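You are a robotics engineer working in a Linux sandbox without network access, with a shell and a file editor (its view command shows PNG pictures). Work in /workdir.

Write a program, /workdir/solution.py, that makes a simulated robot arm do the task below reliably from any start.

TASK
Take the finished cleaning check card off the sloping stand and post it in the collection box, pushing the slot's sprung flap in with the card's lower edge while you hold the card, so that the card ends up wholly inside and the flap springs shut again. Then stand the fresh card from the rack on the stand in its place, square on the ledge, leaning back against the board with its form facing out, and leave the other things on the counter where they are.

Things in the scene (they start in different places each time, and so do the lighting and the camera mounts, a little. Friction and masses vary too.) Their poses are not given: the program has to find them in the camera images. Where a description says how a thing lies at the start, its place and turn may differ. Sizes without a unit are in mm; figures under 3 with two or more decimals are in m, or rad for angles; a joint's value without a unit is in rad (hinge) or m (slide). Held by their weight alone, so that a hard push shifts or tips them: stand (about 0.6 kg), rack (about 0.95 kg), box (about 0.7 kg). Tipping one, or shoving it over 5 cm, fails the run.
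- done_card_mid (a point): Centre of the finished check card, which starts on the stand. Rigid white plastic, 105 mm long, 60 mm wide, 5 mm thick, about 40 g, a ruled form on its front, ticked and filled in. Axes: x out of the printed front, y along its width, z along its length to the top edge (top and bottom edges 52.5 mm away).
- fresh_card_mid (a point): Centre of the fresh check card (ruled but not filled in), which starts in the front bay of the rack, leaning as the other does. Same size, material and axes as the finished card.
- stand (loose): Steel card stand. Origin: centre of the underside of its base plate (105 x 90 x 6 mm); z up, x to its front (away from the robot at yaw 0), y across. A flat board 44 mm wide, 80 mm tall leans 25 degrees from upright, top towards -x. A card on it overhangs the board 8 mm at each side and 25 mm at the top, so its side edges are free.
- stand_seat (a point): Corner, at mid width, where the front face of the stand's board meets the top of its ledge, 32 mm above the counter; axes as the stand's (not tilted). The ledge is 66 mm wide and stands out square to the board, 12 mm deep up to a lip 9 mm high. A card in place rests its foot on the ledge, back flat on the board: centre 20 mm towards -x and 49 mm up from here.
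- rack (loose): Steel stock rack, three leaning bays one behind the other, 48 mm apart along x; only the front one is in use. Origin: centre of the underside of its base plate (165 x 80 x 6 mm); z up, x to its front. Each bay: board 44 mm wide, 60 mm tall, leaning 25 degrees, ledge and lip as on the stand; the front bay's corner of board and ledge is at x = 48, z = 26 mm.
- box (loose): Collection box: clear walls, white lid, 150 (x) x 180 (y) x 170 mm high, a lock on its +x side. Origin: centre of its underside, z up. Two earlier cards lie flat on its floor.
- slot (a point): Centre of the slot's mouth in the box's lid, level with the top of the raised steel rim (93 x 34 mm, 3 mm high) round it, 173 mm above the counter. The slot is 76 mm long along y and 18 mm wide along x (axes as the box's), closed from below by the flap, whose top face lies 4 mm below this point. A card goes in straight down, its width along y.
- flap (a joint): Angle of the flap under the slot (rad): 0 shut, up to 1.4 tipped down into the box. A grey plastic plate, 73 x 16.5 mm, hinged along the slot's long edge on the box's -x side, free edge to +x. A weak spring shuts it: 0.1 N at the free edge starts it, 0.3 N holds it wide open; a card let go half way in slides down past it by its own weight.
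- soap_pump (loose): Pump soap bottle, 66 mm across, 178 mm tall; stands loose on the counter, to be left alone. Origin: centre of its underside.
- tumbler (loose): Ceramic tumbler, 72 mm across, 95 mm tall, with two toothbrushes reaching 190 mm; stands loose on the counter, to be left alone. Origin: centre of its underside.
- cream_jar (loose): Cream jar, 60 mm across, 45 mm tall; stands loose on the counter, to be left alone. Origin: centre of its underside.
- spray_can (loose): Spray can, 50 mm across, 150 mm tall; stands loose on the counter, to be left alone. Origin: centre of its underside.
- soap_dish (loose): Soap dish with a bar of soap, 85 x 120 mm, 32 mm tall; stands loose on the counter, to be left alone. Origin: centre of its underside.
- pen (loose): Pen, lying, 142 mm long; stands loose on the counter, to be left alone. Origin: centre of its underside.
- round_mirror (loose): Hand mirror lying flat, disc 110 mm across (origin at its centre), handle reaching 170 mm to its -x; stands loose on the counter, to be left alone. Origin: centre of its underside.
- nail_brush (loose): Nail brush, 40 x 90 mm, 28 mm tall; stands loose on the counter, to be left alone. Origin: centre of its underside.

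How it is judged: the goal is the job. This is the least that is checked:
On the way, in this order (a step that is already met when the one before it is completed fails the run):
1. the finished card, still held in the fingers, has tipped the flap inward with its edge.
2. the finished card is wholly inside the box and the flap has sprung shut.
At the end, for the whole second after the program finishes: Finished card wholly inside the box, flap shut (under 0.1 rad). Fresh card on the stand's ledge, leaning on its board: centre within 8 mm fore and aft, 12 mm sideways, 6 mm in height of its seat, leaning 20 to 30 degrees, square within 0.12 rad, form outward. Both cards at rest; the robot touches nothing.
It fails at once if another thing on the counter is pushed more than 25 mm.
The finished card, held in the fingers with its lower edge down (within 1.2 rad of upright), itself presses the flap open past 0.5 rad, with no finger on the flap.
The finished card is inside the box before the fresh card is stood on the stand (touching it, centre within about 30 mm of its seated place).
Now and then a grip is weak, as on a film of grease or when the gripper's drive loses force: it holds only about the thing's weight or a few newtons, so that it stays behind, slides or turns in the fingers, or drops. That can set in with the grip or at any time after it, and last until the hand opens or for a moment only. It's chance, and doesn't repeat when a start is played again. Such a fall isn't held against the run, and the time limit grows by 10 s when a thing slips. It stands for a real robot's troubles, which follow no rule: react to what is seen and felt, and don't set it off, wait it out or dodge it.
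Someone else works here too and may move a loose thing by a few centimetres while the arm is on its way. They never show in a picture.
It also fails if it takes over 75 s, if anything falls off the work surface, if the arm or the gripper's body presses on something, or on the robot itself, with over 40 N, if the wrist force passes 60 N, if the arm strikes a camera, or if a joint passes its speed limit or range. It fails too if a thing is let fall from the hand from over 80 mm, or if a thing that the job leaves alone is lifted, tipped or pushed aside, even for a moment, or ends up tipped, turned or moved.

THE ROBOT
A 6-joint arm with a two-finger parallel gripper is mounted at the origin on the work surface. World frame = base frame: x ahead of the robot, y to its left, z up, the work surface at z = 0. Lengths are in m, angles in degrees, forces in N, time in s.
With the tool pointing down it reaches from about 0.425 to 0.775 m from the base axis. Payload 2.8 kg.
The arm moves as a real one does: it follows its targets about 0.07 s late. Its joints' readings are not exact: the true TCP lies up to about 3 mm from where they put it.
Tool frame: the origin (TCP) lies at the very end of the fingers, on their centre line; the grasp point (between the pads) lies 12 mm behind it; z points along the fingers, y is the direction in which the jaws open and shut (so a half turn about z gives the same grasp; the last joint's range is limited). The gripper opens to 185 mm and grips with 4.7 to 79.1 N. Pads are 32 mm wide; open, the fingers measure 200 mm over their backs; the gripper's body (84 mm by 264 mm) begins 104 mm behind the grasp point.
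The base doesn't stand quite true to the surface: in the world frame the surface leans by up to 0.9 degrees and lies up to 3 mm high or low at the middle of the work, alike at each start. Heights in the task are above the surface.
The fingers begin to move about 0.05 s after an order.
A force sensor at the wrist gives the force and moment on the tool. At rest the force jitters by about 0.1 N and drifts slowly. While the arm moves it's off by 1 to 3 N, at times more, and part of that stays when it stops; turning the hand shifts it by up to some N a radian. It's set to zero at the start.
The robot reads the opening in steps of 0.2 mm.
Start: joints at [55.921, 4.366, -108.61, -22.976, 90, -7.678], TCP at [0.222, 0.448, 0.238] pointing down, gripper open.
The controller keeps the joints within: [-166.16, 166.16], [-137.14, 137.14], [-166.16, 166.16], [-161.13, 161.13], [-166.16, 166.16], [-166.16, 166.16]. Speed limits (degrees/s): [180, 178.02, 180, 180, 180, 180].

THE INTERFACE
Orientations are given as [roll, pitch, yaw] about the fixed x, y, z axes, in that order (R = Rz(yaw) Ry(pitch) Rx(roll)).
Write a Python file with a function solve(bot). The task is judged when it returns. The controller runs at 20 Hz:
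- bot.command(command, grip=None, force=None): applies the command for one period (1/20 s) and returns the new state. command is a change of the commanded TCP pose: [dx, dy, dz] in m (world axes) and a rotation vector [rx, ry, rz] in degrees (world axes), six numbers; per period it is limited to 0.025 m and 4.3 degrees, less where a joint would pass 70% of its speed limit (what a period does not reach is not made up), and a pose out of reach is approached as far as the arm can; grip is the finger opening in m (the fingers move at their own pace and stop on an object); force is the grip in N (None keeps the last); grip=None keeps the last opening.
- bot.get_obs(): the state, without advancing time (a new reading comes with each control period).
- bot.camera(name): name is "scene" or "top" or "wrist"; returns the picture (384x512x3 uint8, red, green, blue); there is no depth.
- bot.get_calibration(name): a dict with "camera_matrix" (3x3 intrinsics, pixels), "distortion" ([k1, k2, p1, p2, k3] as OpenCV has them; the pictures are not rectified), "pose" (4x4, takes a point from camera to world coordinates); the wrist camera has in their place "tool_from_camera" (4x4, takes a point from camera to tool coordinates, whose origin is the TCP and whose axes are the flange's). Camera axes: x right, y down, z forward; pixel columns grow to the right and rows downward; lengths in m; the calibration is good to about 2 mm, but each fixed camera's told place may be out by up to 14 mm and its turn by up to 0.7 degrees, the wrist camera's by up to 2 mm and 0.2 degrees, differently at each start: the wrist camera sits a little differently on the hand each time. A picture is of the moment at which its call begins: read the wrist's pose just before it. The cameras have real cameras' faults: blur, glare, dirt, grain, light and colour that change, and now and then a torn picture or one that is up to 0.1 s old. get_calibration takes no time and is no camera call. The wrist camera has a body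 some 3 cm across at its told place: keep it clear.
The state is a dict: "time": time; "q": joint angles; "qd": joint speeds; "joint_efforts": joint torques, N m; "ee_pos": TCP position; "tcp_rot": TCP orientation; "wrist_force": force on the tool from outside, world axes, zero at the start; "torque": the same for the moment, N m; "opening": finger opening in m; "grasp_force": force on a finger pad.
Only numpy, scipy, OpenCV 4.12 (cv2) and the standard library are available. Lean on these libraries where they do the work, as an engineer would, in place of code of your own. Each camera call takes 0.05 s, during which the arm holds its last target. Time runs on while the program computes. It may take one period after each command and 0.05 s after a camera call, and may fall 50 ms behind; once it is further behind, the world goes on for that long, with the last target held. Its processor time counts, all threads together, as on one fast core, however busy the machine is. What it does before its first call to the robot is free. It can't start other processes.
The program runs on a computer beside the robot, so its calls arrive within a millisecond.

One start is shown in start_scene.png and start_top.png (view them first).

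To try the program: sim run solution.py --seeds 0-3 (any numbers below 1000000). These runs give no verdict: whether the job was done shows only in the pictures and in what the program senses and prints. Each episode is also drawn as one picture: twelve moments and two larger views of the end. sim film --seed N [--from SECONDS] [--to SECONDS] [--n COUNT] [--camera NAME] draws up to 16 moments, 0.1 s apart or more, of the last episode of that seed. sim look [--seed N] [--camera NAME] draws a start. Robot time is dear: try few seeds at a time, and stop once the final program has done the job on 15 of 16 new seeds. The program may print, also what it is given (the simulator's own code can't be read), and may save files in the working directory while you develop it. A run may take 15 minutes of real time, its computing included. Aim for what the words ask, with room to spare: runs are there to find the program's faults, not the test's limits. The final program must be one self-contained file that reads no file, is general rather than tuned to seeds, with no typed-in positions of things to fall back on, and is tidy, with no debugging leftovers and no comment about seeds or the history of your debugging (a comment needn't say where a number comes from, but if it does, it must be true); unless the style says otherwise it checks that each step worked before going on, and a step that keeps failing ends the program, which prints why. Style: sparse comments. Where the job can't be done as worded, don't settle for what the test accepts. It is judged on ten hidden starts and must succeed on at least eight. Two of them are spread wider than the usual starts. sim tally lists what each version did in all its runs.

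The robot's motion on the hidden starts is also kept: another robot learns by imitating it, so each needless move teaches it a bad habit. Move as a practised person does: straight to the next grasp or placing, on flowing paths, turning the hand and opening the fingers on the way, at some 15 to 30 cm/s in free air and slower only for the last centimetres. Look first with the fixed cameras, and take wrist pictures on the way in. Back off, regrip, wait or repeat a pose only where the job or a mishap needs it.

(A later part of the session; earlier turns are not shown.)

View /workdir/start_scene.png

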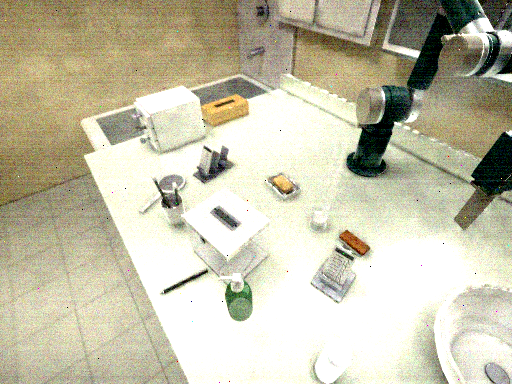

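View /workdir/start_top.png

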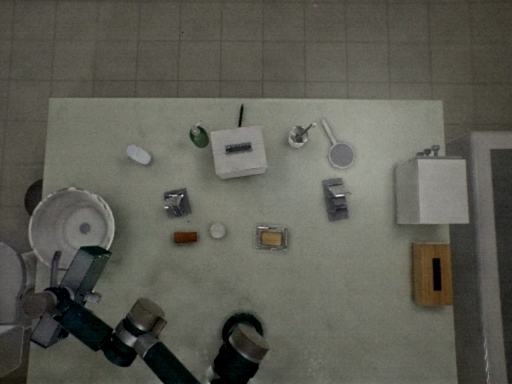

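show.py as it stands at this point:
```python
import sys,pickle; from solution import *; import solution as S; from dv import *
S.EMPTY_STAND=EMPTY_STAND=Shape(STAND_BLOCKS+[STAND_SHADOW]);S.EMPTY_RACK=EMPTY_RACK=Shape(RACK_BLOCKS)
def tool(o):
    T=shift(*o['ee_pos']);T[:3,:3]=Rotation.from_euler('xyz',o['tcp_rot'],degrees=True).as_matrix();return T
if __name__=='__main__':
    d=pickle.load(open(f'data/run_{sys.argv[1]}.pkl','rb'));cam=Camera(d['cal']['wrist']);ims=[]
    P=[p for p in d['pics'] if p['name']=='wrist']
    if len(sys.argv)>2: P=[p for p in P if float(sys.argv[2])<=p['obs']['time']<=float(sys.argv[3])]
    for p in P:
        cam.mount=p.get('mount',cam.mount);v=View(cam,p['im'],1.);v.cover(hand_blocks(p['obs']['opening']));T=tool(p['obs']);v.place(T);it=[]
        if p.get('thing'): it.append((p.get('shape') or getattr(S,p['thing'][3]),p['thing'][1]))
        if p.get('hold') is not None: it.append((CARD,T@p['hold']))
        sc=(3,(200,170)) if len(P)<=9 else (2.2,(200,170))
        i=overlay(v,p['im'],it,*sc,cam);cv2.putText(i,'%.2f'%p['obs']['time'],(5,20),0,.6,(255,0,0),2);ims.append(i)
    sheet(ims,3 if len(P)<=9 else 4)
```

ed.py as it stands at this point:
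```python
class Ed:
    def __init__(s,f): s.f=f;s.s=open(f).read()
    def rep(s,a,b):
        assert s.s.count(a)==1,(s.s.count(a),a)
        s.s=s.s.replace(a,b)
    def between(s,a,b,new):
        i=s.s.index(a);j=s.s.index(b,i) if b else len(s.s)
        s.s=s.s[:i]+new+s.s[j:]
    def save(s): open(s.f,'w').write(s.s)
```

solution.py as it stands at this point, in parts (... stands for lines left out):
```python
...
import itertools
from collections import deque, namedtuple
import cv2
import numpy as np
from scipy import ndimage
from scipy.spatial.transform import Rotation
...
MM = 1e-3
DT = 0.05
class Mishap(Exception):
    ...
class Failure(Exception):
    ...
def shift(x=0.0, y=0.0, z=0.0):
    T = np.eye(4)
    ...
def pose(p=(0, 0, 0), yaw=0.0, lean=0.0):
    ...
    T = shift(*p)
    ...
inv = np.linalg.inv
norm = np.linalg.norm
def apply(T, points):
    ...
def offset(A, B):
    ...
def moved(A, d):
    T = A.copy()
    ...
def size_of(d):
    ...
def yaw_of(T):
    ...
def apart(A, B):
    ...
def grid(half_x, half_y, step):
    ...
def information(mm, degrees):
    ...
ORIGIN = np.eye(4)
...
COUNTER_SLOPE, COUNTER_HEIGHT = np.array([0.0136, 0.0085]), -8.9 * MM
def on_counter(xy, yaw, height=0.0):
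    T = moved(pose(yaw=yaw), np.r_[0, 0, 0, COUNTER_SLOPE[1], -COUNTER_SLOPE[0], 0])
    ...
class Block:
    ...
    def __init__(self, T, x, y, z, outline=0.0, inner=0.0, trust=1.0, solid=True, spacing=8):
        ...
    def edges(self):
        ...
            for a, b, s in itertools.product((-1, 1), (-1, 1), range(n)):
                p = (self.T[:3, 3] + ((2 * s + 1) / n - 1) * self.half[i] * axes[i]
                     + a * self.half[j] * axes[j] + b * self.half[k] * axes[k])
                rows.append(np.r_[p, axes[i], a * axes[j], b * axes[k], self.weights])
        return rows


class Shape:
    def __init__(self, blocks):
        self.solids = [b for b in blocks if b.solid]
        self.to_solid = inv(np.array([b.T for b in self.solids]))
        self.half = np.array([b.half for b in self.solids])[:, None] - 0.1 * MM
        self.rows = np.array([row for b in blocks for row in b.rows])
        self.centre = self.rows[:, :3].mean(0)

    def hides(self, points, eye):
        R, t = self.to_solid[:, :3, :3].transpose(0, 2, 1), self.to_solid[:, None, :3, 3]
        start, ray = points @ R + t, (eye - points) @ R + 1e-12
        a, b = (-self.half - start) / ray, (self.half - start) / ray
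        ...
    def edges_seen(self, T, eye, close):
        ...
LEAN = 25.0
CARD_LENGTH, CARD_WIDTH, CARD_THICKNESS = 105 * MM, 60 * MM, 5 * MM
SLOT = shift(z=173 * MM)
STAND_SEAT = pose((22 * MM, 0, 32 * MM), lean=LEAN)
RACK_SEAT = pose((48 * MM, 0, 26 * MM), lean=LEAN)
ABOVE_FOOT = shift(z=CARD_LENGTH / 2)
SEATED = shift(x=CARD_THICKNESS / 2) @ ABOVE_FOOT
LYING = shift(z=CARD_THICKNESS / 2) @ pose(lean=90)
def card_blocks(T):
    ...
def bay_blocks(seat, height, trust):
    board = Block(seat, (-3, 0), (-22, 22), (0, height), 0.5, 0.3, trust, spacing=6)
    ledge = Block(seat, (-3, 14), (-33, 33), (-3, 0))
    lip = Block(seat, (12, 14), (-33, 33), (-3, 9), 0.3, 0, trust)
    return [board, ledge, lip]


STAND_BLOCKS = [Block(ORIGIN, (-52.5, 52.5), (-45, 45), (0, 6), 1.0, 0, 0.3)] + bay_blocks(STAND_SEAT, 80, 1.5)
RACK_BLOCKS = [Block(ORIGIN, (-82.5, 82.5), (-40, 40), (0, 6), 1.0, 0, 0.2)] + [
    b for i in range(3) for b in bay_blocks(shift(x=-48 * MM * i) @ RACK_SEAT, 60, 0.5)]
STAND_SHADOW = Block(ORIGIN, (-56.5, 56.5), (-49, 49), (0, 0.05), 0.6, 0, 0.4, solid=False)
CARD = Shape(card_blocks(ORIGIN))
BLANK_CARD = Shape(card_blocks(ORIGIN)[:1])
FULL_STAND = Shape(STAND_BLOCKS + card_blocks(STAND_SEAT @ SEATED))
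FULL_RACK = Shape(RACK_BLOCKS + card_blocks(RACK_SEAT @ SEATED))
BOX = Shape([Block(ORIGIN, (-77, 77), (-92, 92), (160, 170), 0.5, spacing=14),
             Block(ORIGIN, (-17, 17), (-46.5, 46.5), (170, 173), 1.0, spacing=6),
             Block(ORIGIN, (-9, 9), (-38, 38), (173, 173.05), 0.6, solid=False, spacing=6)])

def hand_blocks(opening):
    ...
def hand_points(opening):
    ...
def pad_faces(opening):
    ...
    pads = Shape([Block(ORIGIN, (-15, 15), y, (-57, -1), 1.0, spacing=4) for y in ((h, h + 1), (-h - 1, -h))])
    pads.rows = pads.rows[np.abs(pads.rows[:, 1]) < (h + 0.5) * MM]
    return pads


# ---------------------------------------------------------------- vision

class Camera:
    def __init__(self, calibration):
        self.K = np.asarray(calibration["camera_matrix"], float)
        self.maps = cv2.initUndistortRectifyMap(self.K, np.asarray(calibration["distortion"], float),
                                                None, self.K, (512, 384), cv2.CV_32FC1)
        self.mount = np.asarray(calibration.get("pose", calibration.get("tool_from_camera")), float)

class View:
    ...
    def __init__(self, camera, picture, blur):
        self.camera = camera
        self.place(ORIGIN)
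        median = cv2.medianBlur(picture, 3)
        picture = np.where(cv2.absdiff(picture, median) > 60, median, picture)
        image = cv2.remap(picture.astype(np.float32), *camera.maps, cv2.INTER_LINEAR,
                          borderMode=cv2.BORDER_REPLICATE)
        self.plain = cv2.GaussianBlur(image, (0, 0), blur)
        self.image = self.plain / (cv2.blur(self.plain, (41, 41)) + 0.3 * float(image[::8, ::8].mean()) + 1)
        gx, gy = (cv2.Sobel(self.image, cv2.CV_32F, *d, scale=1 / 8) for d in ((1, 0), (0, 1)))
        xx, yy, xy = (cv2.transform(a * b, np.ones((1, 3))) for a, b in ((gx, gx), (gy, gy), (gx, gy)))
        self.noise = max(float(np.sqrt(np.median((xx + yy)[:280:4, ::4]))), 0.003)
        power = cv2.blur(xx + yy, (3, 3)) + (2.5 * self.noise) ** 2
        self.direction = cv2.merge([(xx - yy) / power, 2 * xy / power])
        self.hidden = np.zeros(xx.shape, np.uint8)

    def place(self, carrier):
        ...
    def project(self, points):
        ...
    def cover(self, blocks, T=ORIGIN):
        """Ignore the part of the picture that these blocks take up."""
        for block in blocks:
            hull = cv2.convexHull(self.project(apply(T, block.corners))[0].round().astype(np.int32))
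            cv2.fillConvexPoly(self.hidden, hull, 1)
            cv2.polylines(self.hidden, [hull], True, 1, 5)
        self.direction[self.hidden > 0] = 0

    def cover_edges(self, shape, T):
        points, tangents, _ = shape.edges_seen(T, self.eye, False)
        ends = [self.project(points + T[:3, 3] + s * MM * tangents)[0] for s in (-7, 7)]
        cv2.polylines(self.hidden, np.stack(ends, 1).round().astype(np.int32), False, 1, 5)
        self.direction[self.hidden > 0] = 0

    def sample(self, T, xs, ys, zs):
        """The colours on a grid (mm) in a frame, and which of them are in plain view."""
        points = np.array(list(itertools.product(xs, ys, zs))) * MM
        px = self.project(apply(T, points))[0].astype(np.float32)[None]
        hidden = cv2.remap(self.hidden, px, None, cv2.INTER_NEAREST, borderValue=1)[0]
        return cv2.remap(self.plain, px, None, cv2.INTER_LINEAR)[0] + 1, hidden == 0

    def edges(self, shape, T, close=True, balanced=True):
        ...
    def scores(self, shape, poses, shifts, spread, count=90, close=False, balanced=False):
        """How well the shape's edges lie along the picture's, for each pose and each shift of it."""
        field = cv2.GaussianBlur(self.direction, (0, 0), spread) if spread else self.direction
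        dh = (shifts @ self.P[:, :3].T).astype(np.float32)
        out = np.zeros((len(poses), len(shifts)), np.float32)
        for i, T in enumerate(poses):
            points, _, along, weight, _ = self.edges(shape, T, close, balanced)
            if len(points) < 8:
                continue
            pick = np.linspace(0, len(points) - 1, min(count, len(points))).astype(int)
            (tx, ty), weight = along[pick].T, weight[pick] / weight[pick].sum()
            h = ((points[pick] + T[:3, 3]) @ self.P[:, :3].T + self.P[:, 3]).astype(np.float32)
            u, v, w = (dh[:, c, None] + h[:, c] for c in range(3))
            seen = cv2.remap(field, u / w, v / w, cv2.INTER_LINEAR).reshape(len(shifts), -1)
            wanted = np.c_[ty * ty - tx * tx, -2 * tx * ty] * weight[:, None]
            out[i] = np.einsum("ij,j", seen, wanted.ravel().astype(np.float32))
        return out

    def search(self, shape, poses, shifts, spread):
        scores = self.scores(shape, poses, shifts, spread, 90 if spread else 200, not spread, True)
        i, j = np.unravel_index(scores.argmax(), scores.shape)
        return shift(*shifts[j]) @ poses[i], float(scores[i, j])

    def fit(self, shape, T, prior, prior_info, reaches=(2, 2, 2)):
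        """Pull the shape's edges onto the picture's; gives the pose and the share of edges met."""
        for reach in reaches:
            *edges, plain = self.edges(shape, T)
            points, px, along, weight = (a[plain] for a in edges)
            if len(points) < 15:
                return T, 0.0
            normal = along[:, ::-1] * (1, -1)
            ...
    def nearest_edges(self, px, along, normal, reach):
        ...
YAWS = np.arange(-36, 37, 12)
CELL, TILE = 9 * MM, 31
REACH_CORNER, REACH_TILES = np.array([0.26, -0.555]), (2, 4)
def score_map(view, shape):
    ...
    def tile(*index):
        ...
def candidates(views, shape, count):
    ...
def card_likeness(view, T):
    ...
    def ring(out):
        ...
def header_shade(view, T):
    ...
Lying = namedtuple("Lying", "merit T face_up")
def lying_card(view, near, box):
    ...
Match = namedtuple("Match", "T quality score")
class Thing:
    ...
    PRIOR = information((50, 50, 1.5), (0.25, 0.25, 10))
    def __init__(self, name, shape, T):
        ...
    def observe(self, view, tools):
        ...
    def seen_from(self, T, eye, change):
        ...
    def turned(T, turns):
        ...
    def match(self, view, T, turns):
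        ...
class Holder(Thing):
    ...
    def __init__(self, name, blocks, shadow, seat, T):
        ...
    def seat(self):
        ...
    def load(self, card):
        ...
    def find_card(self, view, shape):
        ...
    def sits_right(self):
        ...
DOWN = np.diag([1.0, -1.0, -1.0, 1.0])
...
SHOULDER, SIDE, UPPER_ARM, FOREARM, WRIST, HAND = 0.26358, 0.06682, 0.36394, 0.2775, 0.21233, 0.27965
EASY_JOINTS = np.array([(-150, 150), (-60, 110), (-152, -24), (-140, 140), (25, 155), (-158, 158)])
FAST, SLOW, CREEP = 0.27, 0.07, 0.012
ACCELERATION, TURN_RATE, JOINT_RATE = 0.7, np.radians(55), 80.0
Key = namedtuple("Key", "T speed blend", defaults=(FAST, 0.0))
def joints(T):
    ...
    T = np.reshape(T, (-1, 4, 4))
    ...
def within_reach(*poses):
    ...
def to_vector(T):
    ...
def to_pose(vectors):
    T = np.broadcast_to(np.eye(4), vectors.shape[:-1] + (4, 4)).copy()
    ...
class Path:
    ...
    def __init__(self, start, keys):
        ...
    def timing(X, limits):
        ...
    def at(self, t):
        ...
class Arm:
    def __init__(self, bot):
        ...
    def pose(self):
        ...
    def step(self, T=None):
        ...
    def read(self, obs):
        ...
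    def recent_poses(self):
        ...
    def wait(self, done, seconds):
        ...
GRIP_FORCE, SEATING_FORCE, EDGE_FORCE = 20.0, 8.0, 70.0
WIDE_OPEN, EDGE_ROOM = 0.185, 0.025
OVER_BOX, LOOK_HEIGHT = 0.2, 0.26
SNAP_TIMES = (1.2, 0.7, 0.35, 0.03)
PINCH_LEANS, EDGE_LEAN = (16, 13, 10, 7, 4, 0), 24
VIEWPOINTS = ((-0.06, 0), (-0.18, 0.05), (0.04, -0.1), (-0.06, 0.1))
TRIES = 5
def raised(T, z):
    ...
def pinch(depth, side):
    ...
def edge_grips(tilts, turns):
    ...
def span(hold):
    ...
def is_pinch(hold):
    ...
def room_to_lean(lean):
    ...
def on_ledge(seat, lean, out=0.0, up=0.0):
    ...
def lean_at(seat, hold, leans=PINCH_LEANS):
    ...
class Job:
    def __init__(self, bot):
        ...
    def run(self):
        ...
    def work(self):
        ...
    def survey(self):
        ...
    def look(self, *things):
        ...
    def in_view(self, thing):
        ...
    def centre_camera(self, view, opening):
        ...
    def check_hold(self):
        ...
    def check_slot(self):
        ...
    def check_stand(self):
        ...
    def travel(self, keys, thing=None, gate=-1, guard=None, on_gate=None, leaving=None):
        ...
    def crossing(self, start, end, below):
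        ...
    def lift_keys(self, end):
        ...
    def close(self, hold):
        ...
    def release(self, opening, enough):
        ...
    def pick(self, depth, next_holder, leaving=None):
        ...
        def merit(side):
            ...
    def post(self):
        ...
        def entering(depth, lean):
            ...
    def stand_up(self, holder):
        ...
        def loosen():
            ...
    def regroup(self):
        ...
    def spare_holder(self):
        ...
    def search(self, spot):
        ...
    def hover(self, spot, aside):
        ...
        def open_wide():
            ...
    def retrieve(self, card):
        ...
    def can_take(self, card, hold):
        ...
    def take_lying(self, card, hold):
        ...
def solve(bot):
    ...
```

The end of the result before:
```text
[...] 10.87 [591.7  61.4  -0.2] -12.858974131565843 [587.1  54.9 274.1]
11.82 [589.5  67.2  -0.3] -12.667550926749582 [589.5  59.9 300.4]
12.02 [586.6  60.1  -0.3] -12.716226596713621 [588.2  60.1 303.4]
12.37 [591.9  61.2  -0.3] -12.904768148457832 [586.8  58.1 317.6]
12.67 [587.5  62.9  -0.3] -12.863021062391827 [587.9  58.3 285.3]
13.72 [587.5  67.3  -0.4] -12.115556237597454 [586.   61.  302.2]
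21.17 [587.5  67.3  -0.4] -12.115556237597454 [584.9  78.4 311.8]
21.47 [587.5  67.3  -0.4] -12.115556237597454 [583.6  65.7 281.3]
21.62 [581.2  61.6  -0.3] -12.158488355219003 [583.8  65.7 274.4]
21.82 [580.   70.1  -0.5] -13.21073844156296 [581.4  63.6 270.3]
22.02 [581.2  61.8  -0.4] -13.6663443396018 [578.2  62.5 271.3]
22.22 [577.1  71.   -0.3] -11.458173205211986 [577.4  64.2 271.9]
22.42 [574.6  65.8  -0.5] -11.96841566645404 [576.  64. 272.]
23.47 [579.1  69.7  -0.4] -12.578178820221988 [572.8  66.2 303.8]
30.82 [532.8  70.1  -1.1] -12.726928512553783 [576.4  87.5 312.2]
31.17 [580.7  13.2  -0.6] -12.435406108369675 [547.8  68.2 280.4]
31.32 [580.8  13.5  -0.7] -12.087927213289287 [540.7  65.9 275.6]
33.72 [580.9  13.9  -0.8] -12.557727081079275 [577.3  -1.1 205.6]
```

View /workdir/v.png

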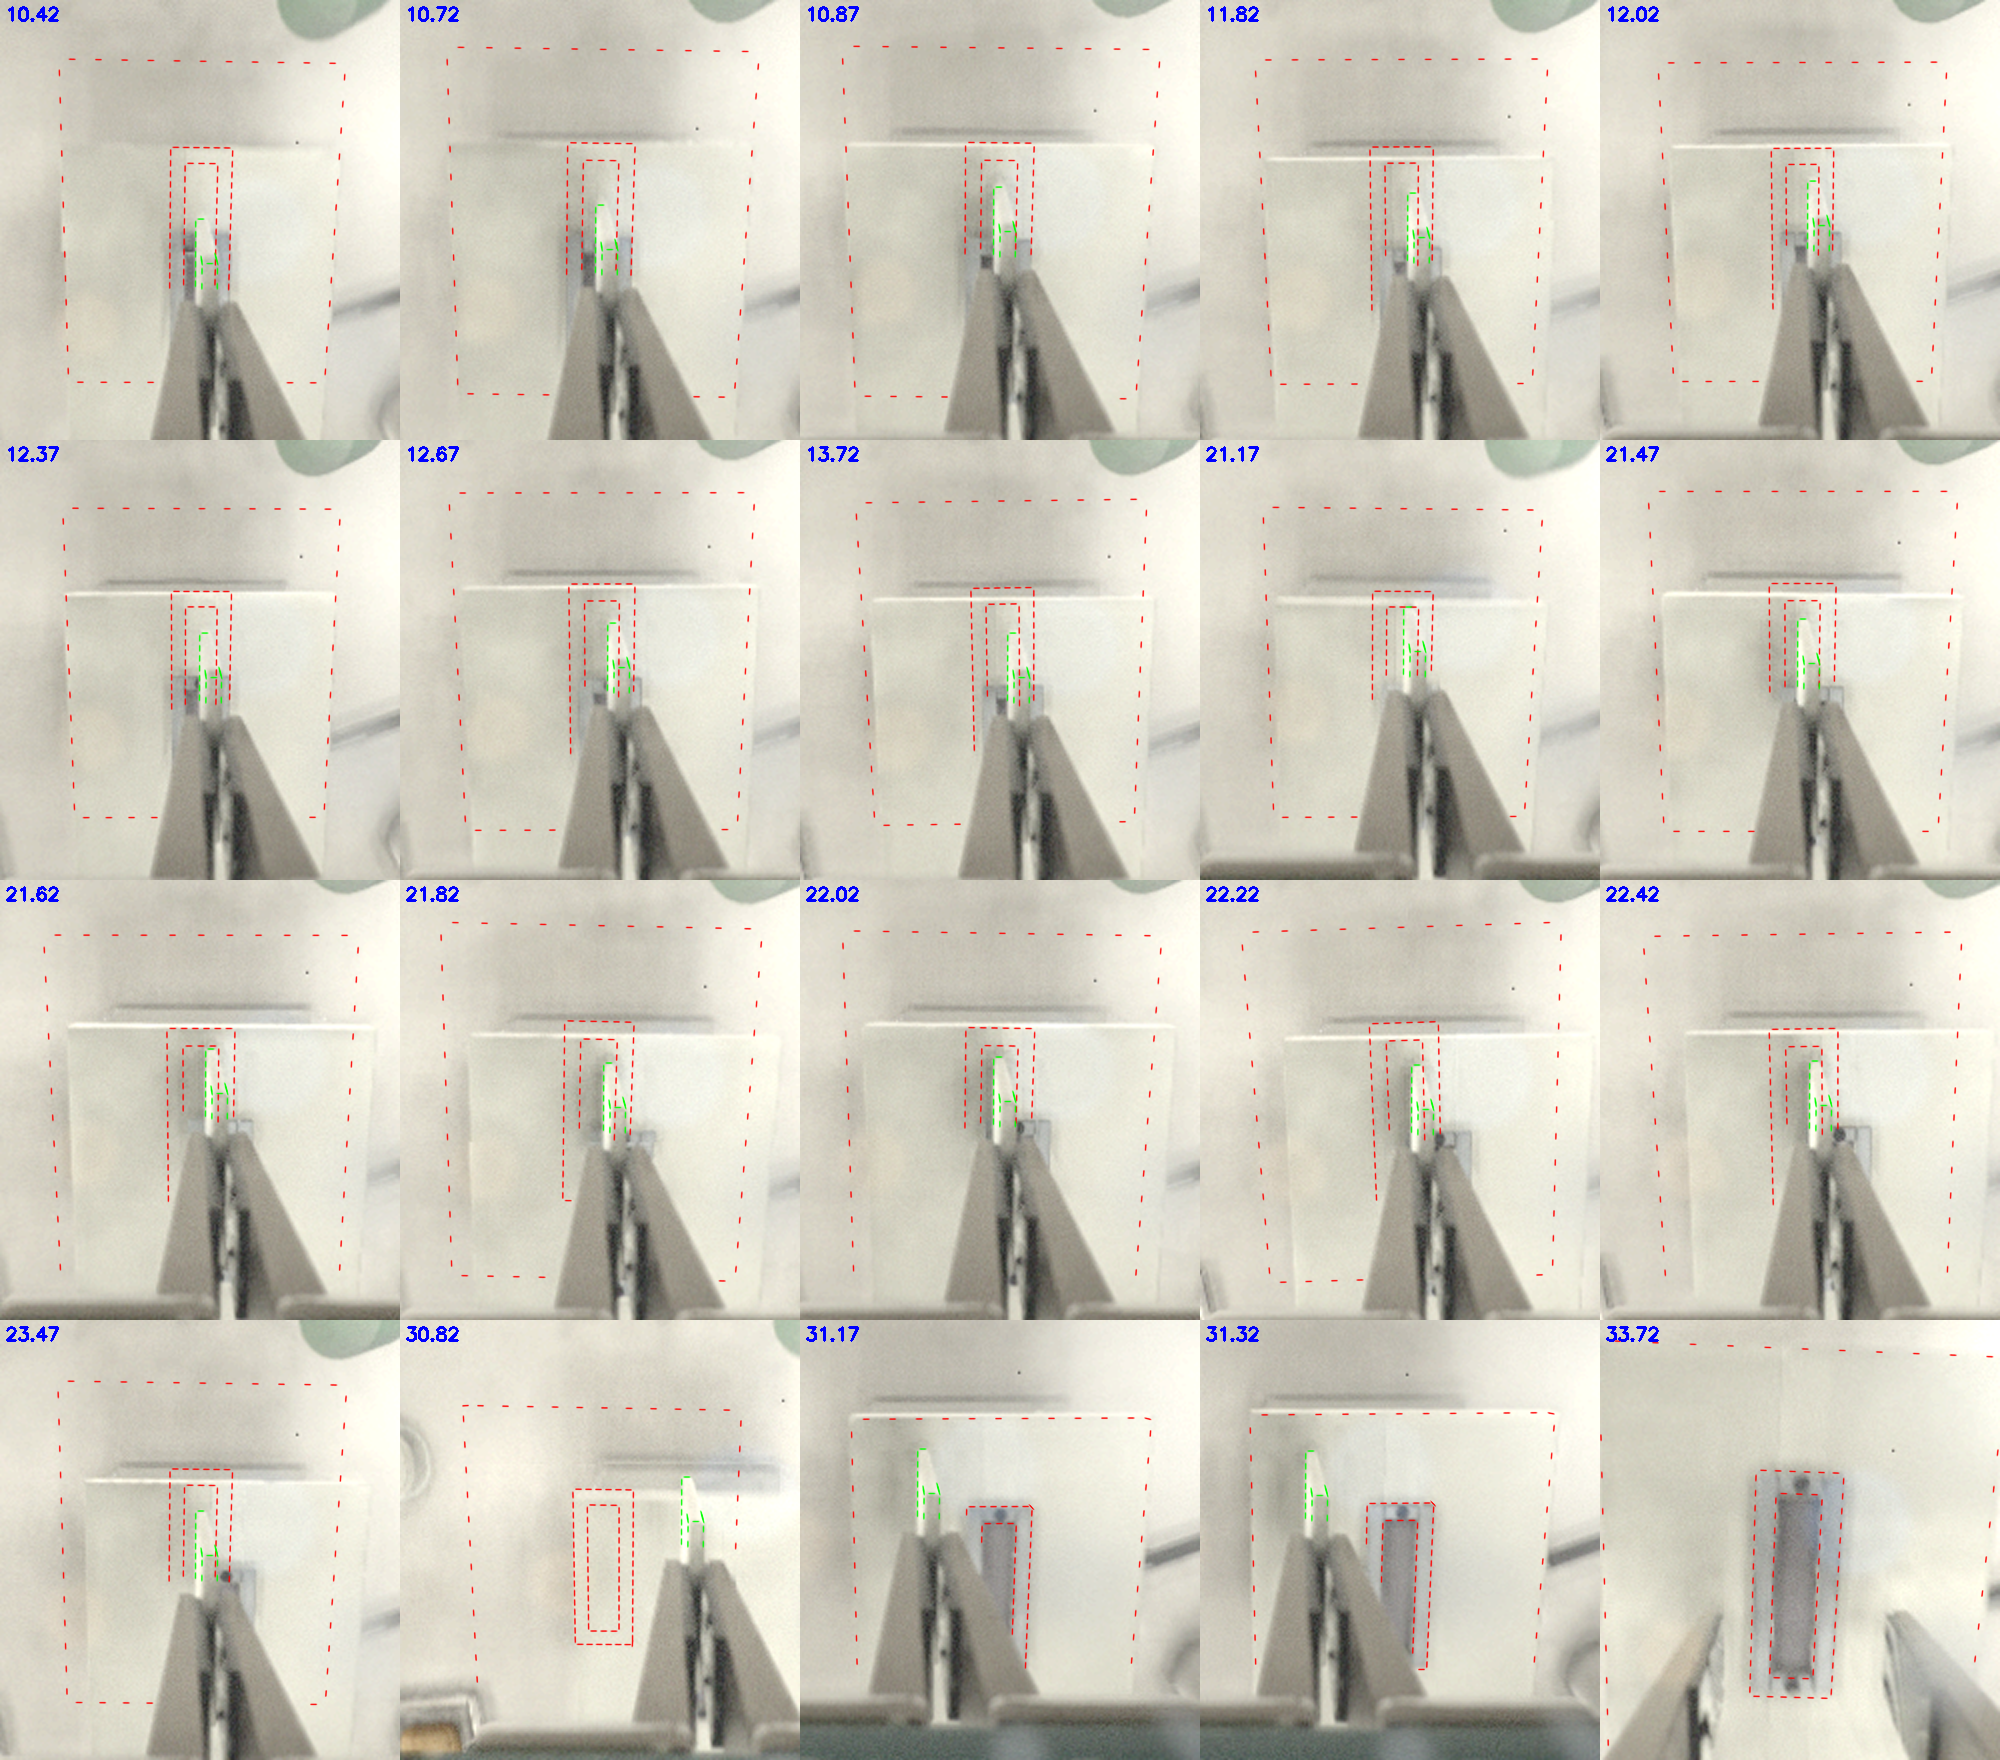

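```bash
cd /workdir && cat > mk.py <<'E'
# data set: wrist pictures with a trusted pose of the thing
from show import *
import glob
D=[]
for f in sorted(glob.glob('data/run_*.pkl')+glob.glob('data/old/run_1[2678].pkl')):
    d=pickle.load(open(f,'rb'));s=f[5:-4].replace('run_','')
    O=[l[3] for l in d['log']]+[p['obs'] for p in d['pics']];ts=np.array([o['time'] for o in O])
    P=[p for p in d['pics'] if p.get('thing')];groups=[]
    for p in P:
        k=p['thing'][3],p['hold'] is not None
        if p['obs']['opening']>.15: continue
        if groups and groups[-1][0]==k and p['obs']['time']-groups[-1][1][-1]['obs']['time']<1.1: groups[-1][1].append(p)
        else: groups.append((k,[p]))
    for k,G in groups:
        if k==('BOX',False) or len(G)<2 or (k[1] and not is_pinch(G[0]['hold'])): continue
        T=G[-1]['thing'][1]
        if s=='18' and k[0]=='BOX': T=[p for p in P if p['thing'][3]=='BOX'][-1]['thing'][1]
        if s=='19' and k[0]=='BOX': T=shift(-.0017,-.0111)@T
        for i,p in enumerate(G):
            D.append(dict(s=s,k=k[0],T=T,p=p,cal=d['cal']['wrist'],back=len(G)-1-i,tools=[tool(O[np.abs(p['obs']['time']-a*.05-ts).argmin()]) for a in range(3)]))
for x in D: x['p'].pop('shape',None)
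pickle.dump(D,open('data/set.pkl','wb'));print(len(D))
E
python3 mk.py; cat > t18.py <<'E'
from show import *
import time,multiprocessing as mp
np.set_printoptions(precision=2,suppress=True,linewidth=220)
D=pickle.load(open('data/set.pkl','rb'))
def one(n):
    x=D[n];p=x['p'];rng=np.random.default_rng(n);cam=Camera(x['cal']);cam.mount=p['mount'];t=time.process_time()
    v=View(cam,p['im'],1.);v.cover(hand_blocks(p['obs']['opening']))
    if p['hold'] is not None: v.cover(CARD.solids,p['hold'])
    v.place(x['tools'][0]);t=time.process_time()-t;out=[]
    for k in range(8):
        r=rng.uniform(5,45);a=rng.uniform(0,6.3)
        th=Thing('x',getattr(S,x['k']),on_counter(x['T'][:2,3]+r*MM*np.array([np.cos(a),np.sin(a)]),yaw_of(x['T'])+rng.uniform(-5,5)));T0=th.T;th.doubt=.01
        t0=time.process_time();th.observe(v,x['tools']);t1=time.process_time()-t0
        sm=apart(x['tools'][0],x['tools'][2]);e=apart(th.T,x['T'])
        out.append(0 if th.T is T0 else 1 if e<.006+sm+.15*r*MM*(sm>.004) else 2)
    return out,t+t1,th.quality
if __name__=='__main__':
    idx=[n for n in range(len(D)) if len(sys.argv)<2 or D[n]['k'] in sys.argv[1:]]
    R=mp.Pool(4).map(one,idx)
    for k in sorted({D[n]['k'] for n in idx}):
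        for nm,sel in(('last',lambda b:b==0),('early',lambda b:b>0)):
            r=[(n,o) for n,o in zip(idx,R) if D[n]['k']==k and sel(D[n]['back'])];A=np.array([o[0] for n,o in r])
            print(k,nm,len(r),'none/right/wrong',[round((A==i).mean(),3) for i in range(3)],'ms %.0f'%(1e3*np.median([o[1] for n,o in r])),'wrong:',*['%s@%.1f#%d(%d)'%(D[n]['s'],D[n]['p']['obs']['time'],n,o[0].count(2)) for n,o in r if 2 in o[0]])
E
nproc; time python3 t18.py
```

```text
358
4
BOX last 29 none/right/wrong [np.float64(0.065), np.float64(0.931), np.float64(0.004)] ms 53 wrong: 18@13.7#149(1)
BOX early 72 none/right/wrong [np.float64(0.247), np.float64(0.686), np.float64(0.068)] ms 54 wrong: old/17@5.0#24(1) 11@5.0#67(1) 14@5.7#93(1) 14@5.9#94(1) 15@4.9#103(1) 18@10.4#142(4) 18@10.7#143(4) 18@10.9#144(7) 18@11.8#145(3) 18@12.0#146(1) 18@12.4#147(1) 18@12.7#148(4) 18@21.5#157(1) 18@21.6#158(1) 18@21.8#159(3) 18@22.2#161(1) 18@22.4#162(1) 18@30.8#170(3)
EMPTY_STAND last 19 none/right/wrong [np.float64(0.053), np.float64(0.947), np.float64(0.0)] ms 57 wrong:
EMPTY_STAND early 47 none/right/wrong [np.float64(0.059), np.float64(0.936), np.float64(0.005)] ms 56 wrong: 3@15.4#274(2)
FULL_RACK last 24 none/right/wrong [np.float64(0.0), np.float64(1.0), np.float64(0.0)] ms 73 wrong:
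FULL_RACK early 56 none/right/wrong [np.float64(0.029), np.float64(0.969), np.float64(0.002)] ms 71 wrong: 22@9.0#220(1)
FULL_STAND last 31 none/right/wrong [np.float64(0.0), np.float64(1.0), np.float64(0.0)] ms 57 wrong:
FULL_STAND early 80 none/right/wrong [np.float64(0.078), np.float64(0.92), np.float64(0.002)] ms 56 wrong: 15@1.7#100(1)

real	0m35.637s
user	2m11.492s
sys	0m0.943s
```

```bash
cd /workdir && cp solution.py old_C.py && cat > e7.py <<'E'
from ed import Ed
e=Ed('solution.py')
e.rep('''class Shape:
    def __init__(self, blocks):
''','''class Shape:
    """patches, if any, are two sets of points of which the first looks darker than the second."""

    def __init__(self, blocks, patches=()):
        self.patches = [np.array(points) * MM for points in patches]
''')
e.rep('''solid=False, spacing=6)])
''','''solid=False, spacing=6)],
            [list(itertools.product((-13, -4, 4, 13), range(-42, 43, 14), [173])),
             list(itertools.product((-26, 26), range(-56, 57, 16), [170]))])
''')
e.rep('''        self.hidden = np.zeros(xx.shape, np.uint8)
''','''        self.hidden = np.zeros(xx.shape, np.uint8)
        self.grey = cv2.merge([cv2.transform(self.plain, np.ones((1, 3))) + 1, np.ones_like(xx)])
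''')
e.s=e.s.replace("self.direction[self.hidden > 0] = 0","self.blank()")
e.rep('''    def sample(self, T''','''    def blank(self):
        self.direction[self.hidden > 0] = self.grey[self.hidden > 0] = 0

    def sample(self, T''')
e.between("        out = np.zeros((len(poses), len(shifts)), np.float32)","    def search(self, shape",'''        out = np.zeros((len(poses), len(shifts)), np.float32)

        def gather(image, points, weights):
            h = (points @ self.P[:, :3].T + self.P[:, 3]).astype(np.float32)
            u, v, w = (dh[:, c, None] + h[:, c] for c in range(3))
            seen = cv2.remap(image, u / w, v / w, cv2.INTER_LINEAR).reshape(len(shifts), -1)
            return seen @ weights.astype(np.float32)

        for i, T in enumerate(poses):
            points, _, along, weight, _ = self.edges(shape, T, close, balanced)
            if len(points) < 8:
                continue
            pick = np.linspace(0, len(points) - 1, min(count, len(points))).astype(int)
            (tx, ty), weight = along[pick].T, weight[pick] / weight[pick].sum()
            wanted = np.c_[ty * ty - tx * tx, -2 * tx * ty] * weight[:, None]
            out[i] = gather(field, points[pick] + T[:3, 3], wanted.ravel())
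            if balanced and VIS<1 and i==0:
                vis=np.maximum(gather(self.grey, points[pick] + T[:3, 3], np.c_[0*weight,weight].ravel()),VIS)
        if balanced and VIS<1 and out[0].any(): out/=vis
        if balanced and shape.patches:
            T = poses[len(poses) // 2]
            dark, light = (gather(self.grey, apply(T, p), np.tile(np.eye(2), (len(p), 1))).T for p in shape.patches)
            contrast = 1 - dark[0] * light[1] / (light[0] * dark[1] + 1e-6)
            out += WD * np.clip(contrast / CD, 0, 1) * np.minimum(1, np.minimum(dark[1], light[1]) / 3)
        return out

''')
e.rep("class Camera:","import os\nVIS,WD,CD=eval(os.environ.get('P','1,.3,.25'))\nclass Camera:")
e.save()
E
python3 e7.py; sed -i 's/round((A==i).mean(),3)/float(round((A==i).mean(),3))/' t18.py; for P in 1,0,.25 1,.3,.25 .6,0,.25 .6,.3,.25 .6,.3,.15 .75,.4,.2; do echo $P; P=$P python3 t18.py BOX; done
```

```text
1,0,.25
BOX last 29 none/right/wrong [0.065, 0.931, 0.004] ms 63 wrong: 18@13.7#149(1)
BOX early 72 none/right/wrong [0.247, 0.686, 0.068] ms 61 wrong: old/17@5.0#24(1) 11@5.0#67(1) 14@5.7#93(1) 14@5.9#94(1) 15@4.9#103(1) 18@10.4#142(4) 18@10.7#143(4) 18@10.9#144(7) 18@11.8#145(3) 18@12.0#146(1) 18@12.4#147(1) 18@12.7#148(4) 18@21.5#157(1) 18@21.6#158(1) 18@21.8#159(3) 18@22.2#161(1) 18@22.4#162(1) 18@30.8#170(3)
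1,.3,.25
BOX last 29 none/right/wrong [0.009, 0.957, 0.034] ms 60 wrong: 18@13.7#149(4) 18@23.5#163(4)
BOX early 72 none/right/wrong [0.139, 0.835, 0.026] ms 63 wrong: 11@5.0#67(1) 14@5.7#93(1) 15@4.9#103(2) 18@12.0#146(5) 18@12.7#148(1) 18@21.8#159(1) 18@22.0#160(1) 18@22.4#162(1) 18@30.8#170(1) 22@5.5#216(1)
.6,0,.25
BOX last 29 none/right/wrong [0.065, 0.935, 0.0] ms 63 wrong:
BOX early 72 none/right/wrong [0.214, 0.753, 0.033] ms 66 wrong: 11@5.0#67(3) 14@5.7#93(1) 15@4.9#103(1) 18@10.7#143(1) 18@10.9#144(2) 18@12.7#148(2) 18@21.6#158(2) 18@21.8#159(4) 18@22.2#161(1) 18@30.8#170(2)
.6,.3,.25
BOX last 29 none/right/wrong [0.004, 0.983, 0.013] ms 63 wrong: 18@23.5#163(3)
BOX early 72 none/right/wrong [0.054, 0.894, 0.052] ms 65 wrong: 14@5.7#93(1) 15@4.9#103(2) 18@12.7#148(1) 18@21.5#157(6) 18@21.6#158(7) 18@21.8#159(4) 18@22.0#160(3) 18@22.2#161(5) 18@22.4#162(1)
.6,.3,.15
BOX last 29 none/right/wrong [0.0, 0.978, 0.022] ms 66 wrong: 18@13.7#149(2) 18@23.5#163(3)
BOX early 72 none/right/wrong [0.04, 0.892, 0.068] ms 67 wrong: 14@5.7#93(1) 15@4.9#103(2) 18@12.7#148(2) 18@21.5#157(8) 18@21.6#158(8) 18@21.8#159(8) 18@22.0#160(4) 18@22.2#161(4) 18@22.4#162(2)
.75,.4,.2
BOX last 29 none/right/wrong [0.0, 0.957, 0.043] ms 64 wrong: 18@13.7#149(6) 18@23.5#163(4)
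BOX early 72 none/right/wrong [0.04, 0.882, 0.078] ms 64 wrong: 14@5.7#93(3) 15@4.9#103(4) 18@12.0#146(1) 18@12.7#148(1) 18@21.5#157(8) 18@21.6#158(8) 18@21.8#159(7) 18@22.0#160(5) 18@22.2#161(6) 18@22.4#162(2)
```

```bash
cd /workdir && cat > t19.py <<'E'
from t18 import *
ims=[]
for n in map(int,sys.argv[1:]):
    x=D[n];p=x['p'];cam=Camera(x['cal']);cam.mount=p['mount'];v=View(cam,p['im'],1.);v.cover(hand_blocks(p['obs']['opening']))
    if p['hold'] is not None: v.cover(CARD.solids,p['hold'])
    v.place(x['tools'][0]);sh=getattr(S,x['k']);th=Thing('x',sh,x['T']);m=th.match(v,x['T'],(-2,0,2));W=[]
    for dx,dy in((0,0),(0,40),(30,30),(-30,30),(0,-30)):
        T=shift(dx*MM,dy*MM)@x['T'];r,c=v.search(sh,th.turned(T,range(-15,16,5)),grid(.068,.068,.004),1.2);w=th.match(v,r,(-4,-2,0,2,4));W.append((apart(w.T,x['T']),c,w))
    a,c,w=max(W,key=lambda w:w[0]);print(n,'true q%.2f s%.2f'%m[1:],(m.T-x['T'])[:2,3]*1e3,'coarse %.2f'%v.search(sh,[m.T],grid(.002,.002,.002),1.2)[1],'| other q%.2f s%.2f'%w[1:],(w.T-x['T'])[:2,3]*1e3,'coarse %.2f'%c)
    im=p['im'].copy();i=overlay(v,im,[(sh,w.T),(sh,m.T)],2,(240,240),cam);ims.append(i)
    if n==int(sys.argv[1]): cv2.imwrite('h.png',cv2.resize(np.clip(v.image*200,0,255).astype('u1')*(1-.3*v.hidden[...,None]),None,fx=2,fy=2))
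sheet(ims,4)
E
P=.6,.3,.25 python3 t19.py 157 158 161 163 148 149 93 103
```

View /workdir/v.png

```text
157 true q0.33 s0.44 [-9.27  5.  ] coarse 0.35 | other q0.29 s0.40 [-2.43 36.07] coarse 0.36
158 true q0.28 s0.35 [-8.81 11.67] coarse 0.40 | other q0.24 s0.41 [-3.21 33.54] coarse 0.39
161 true q0.30 s0.47 [1.18 2.64] coarse 0.41 | other q0.24 s0.43 [-13.09  15.53] coarse 0.39
163 true q0.36 s0.55 [6.5  1.29] coarse 0.51 | other q0.37 s0.55 [6.51 1.3 ] coarse 0.46
148 true q0.39 s0.66 [-3.76  3.94] coarse 0.60 | other q0.39 s0.60 [-3.84  4.06] coarse 0.45
149 true q0.34 s0.52 [0.87 2.76] coarse 0.43 | other q0.34 s0.55 [0.81 2.79] coarse 0.47
93 true q0.16 s0.21 [-1.18  9.85] coarse 0.17 | other q0.44 s0.56 [96.4   4.75] coarse 0.47
103 true q0.20 s0.32 [-0.68 -7.35] coarse 0.29 | other q0.36 s0.51 [ 92.58 -26.07] coarse 0.47
[ WARN:0@0.748] global loadsave.cpp:1063 imwrite_ Unsupported depth image for selected encoder is fallbacked to CV_8U.
```

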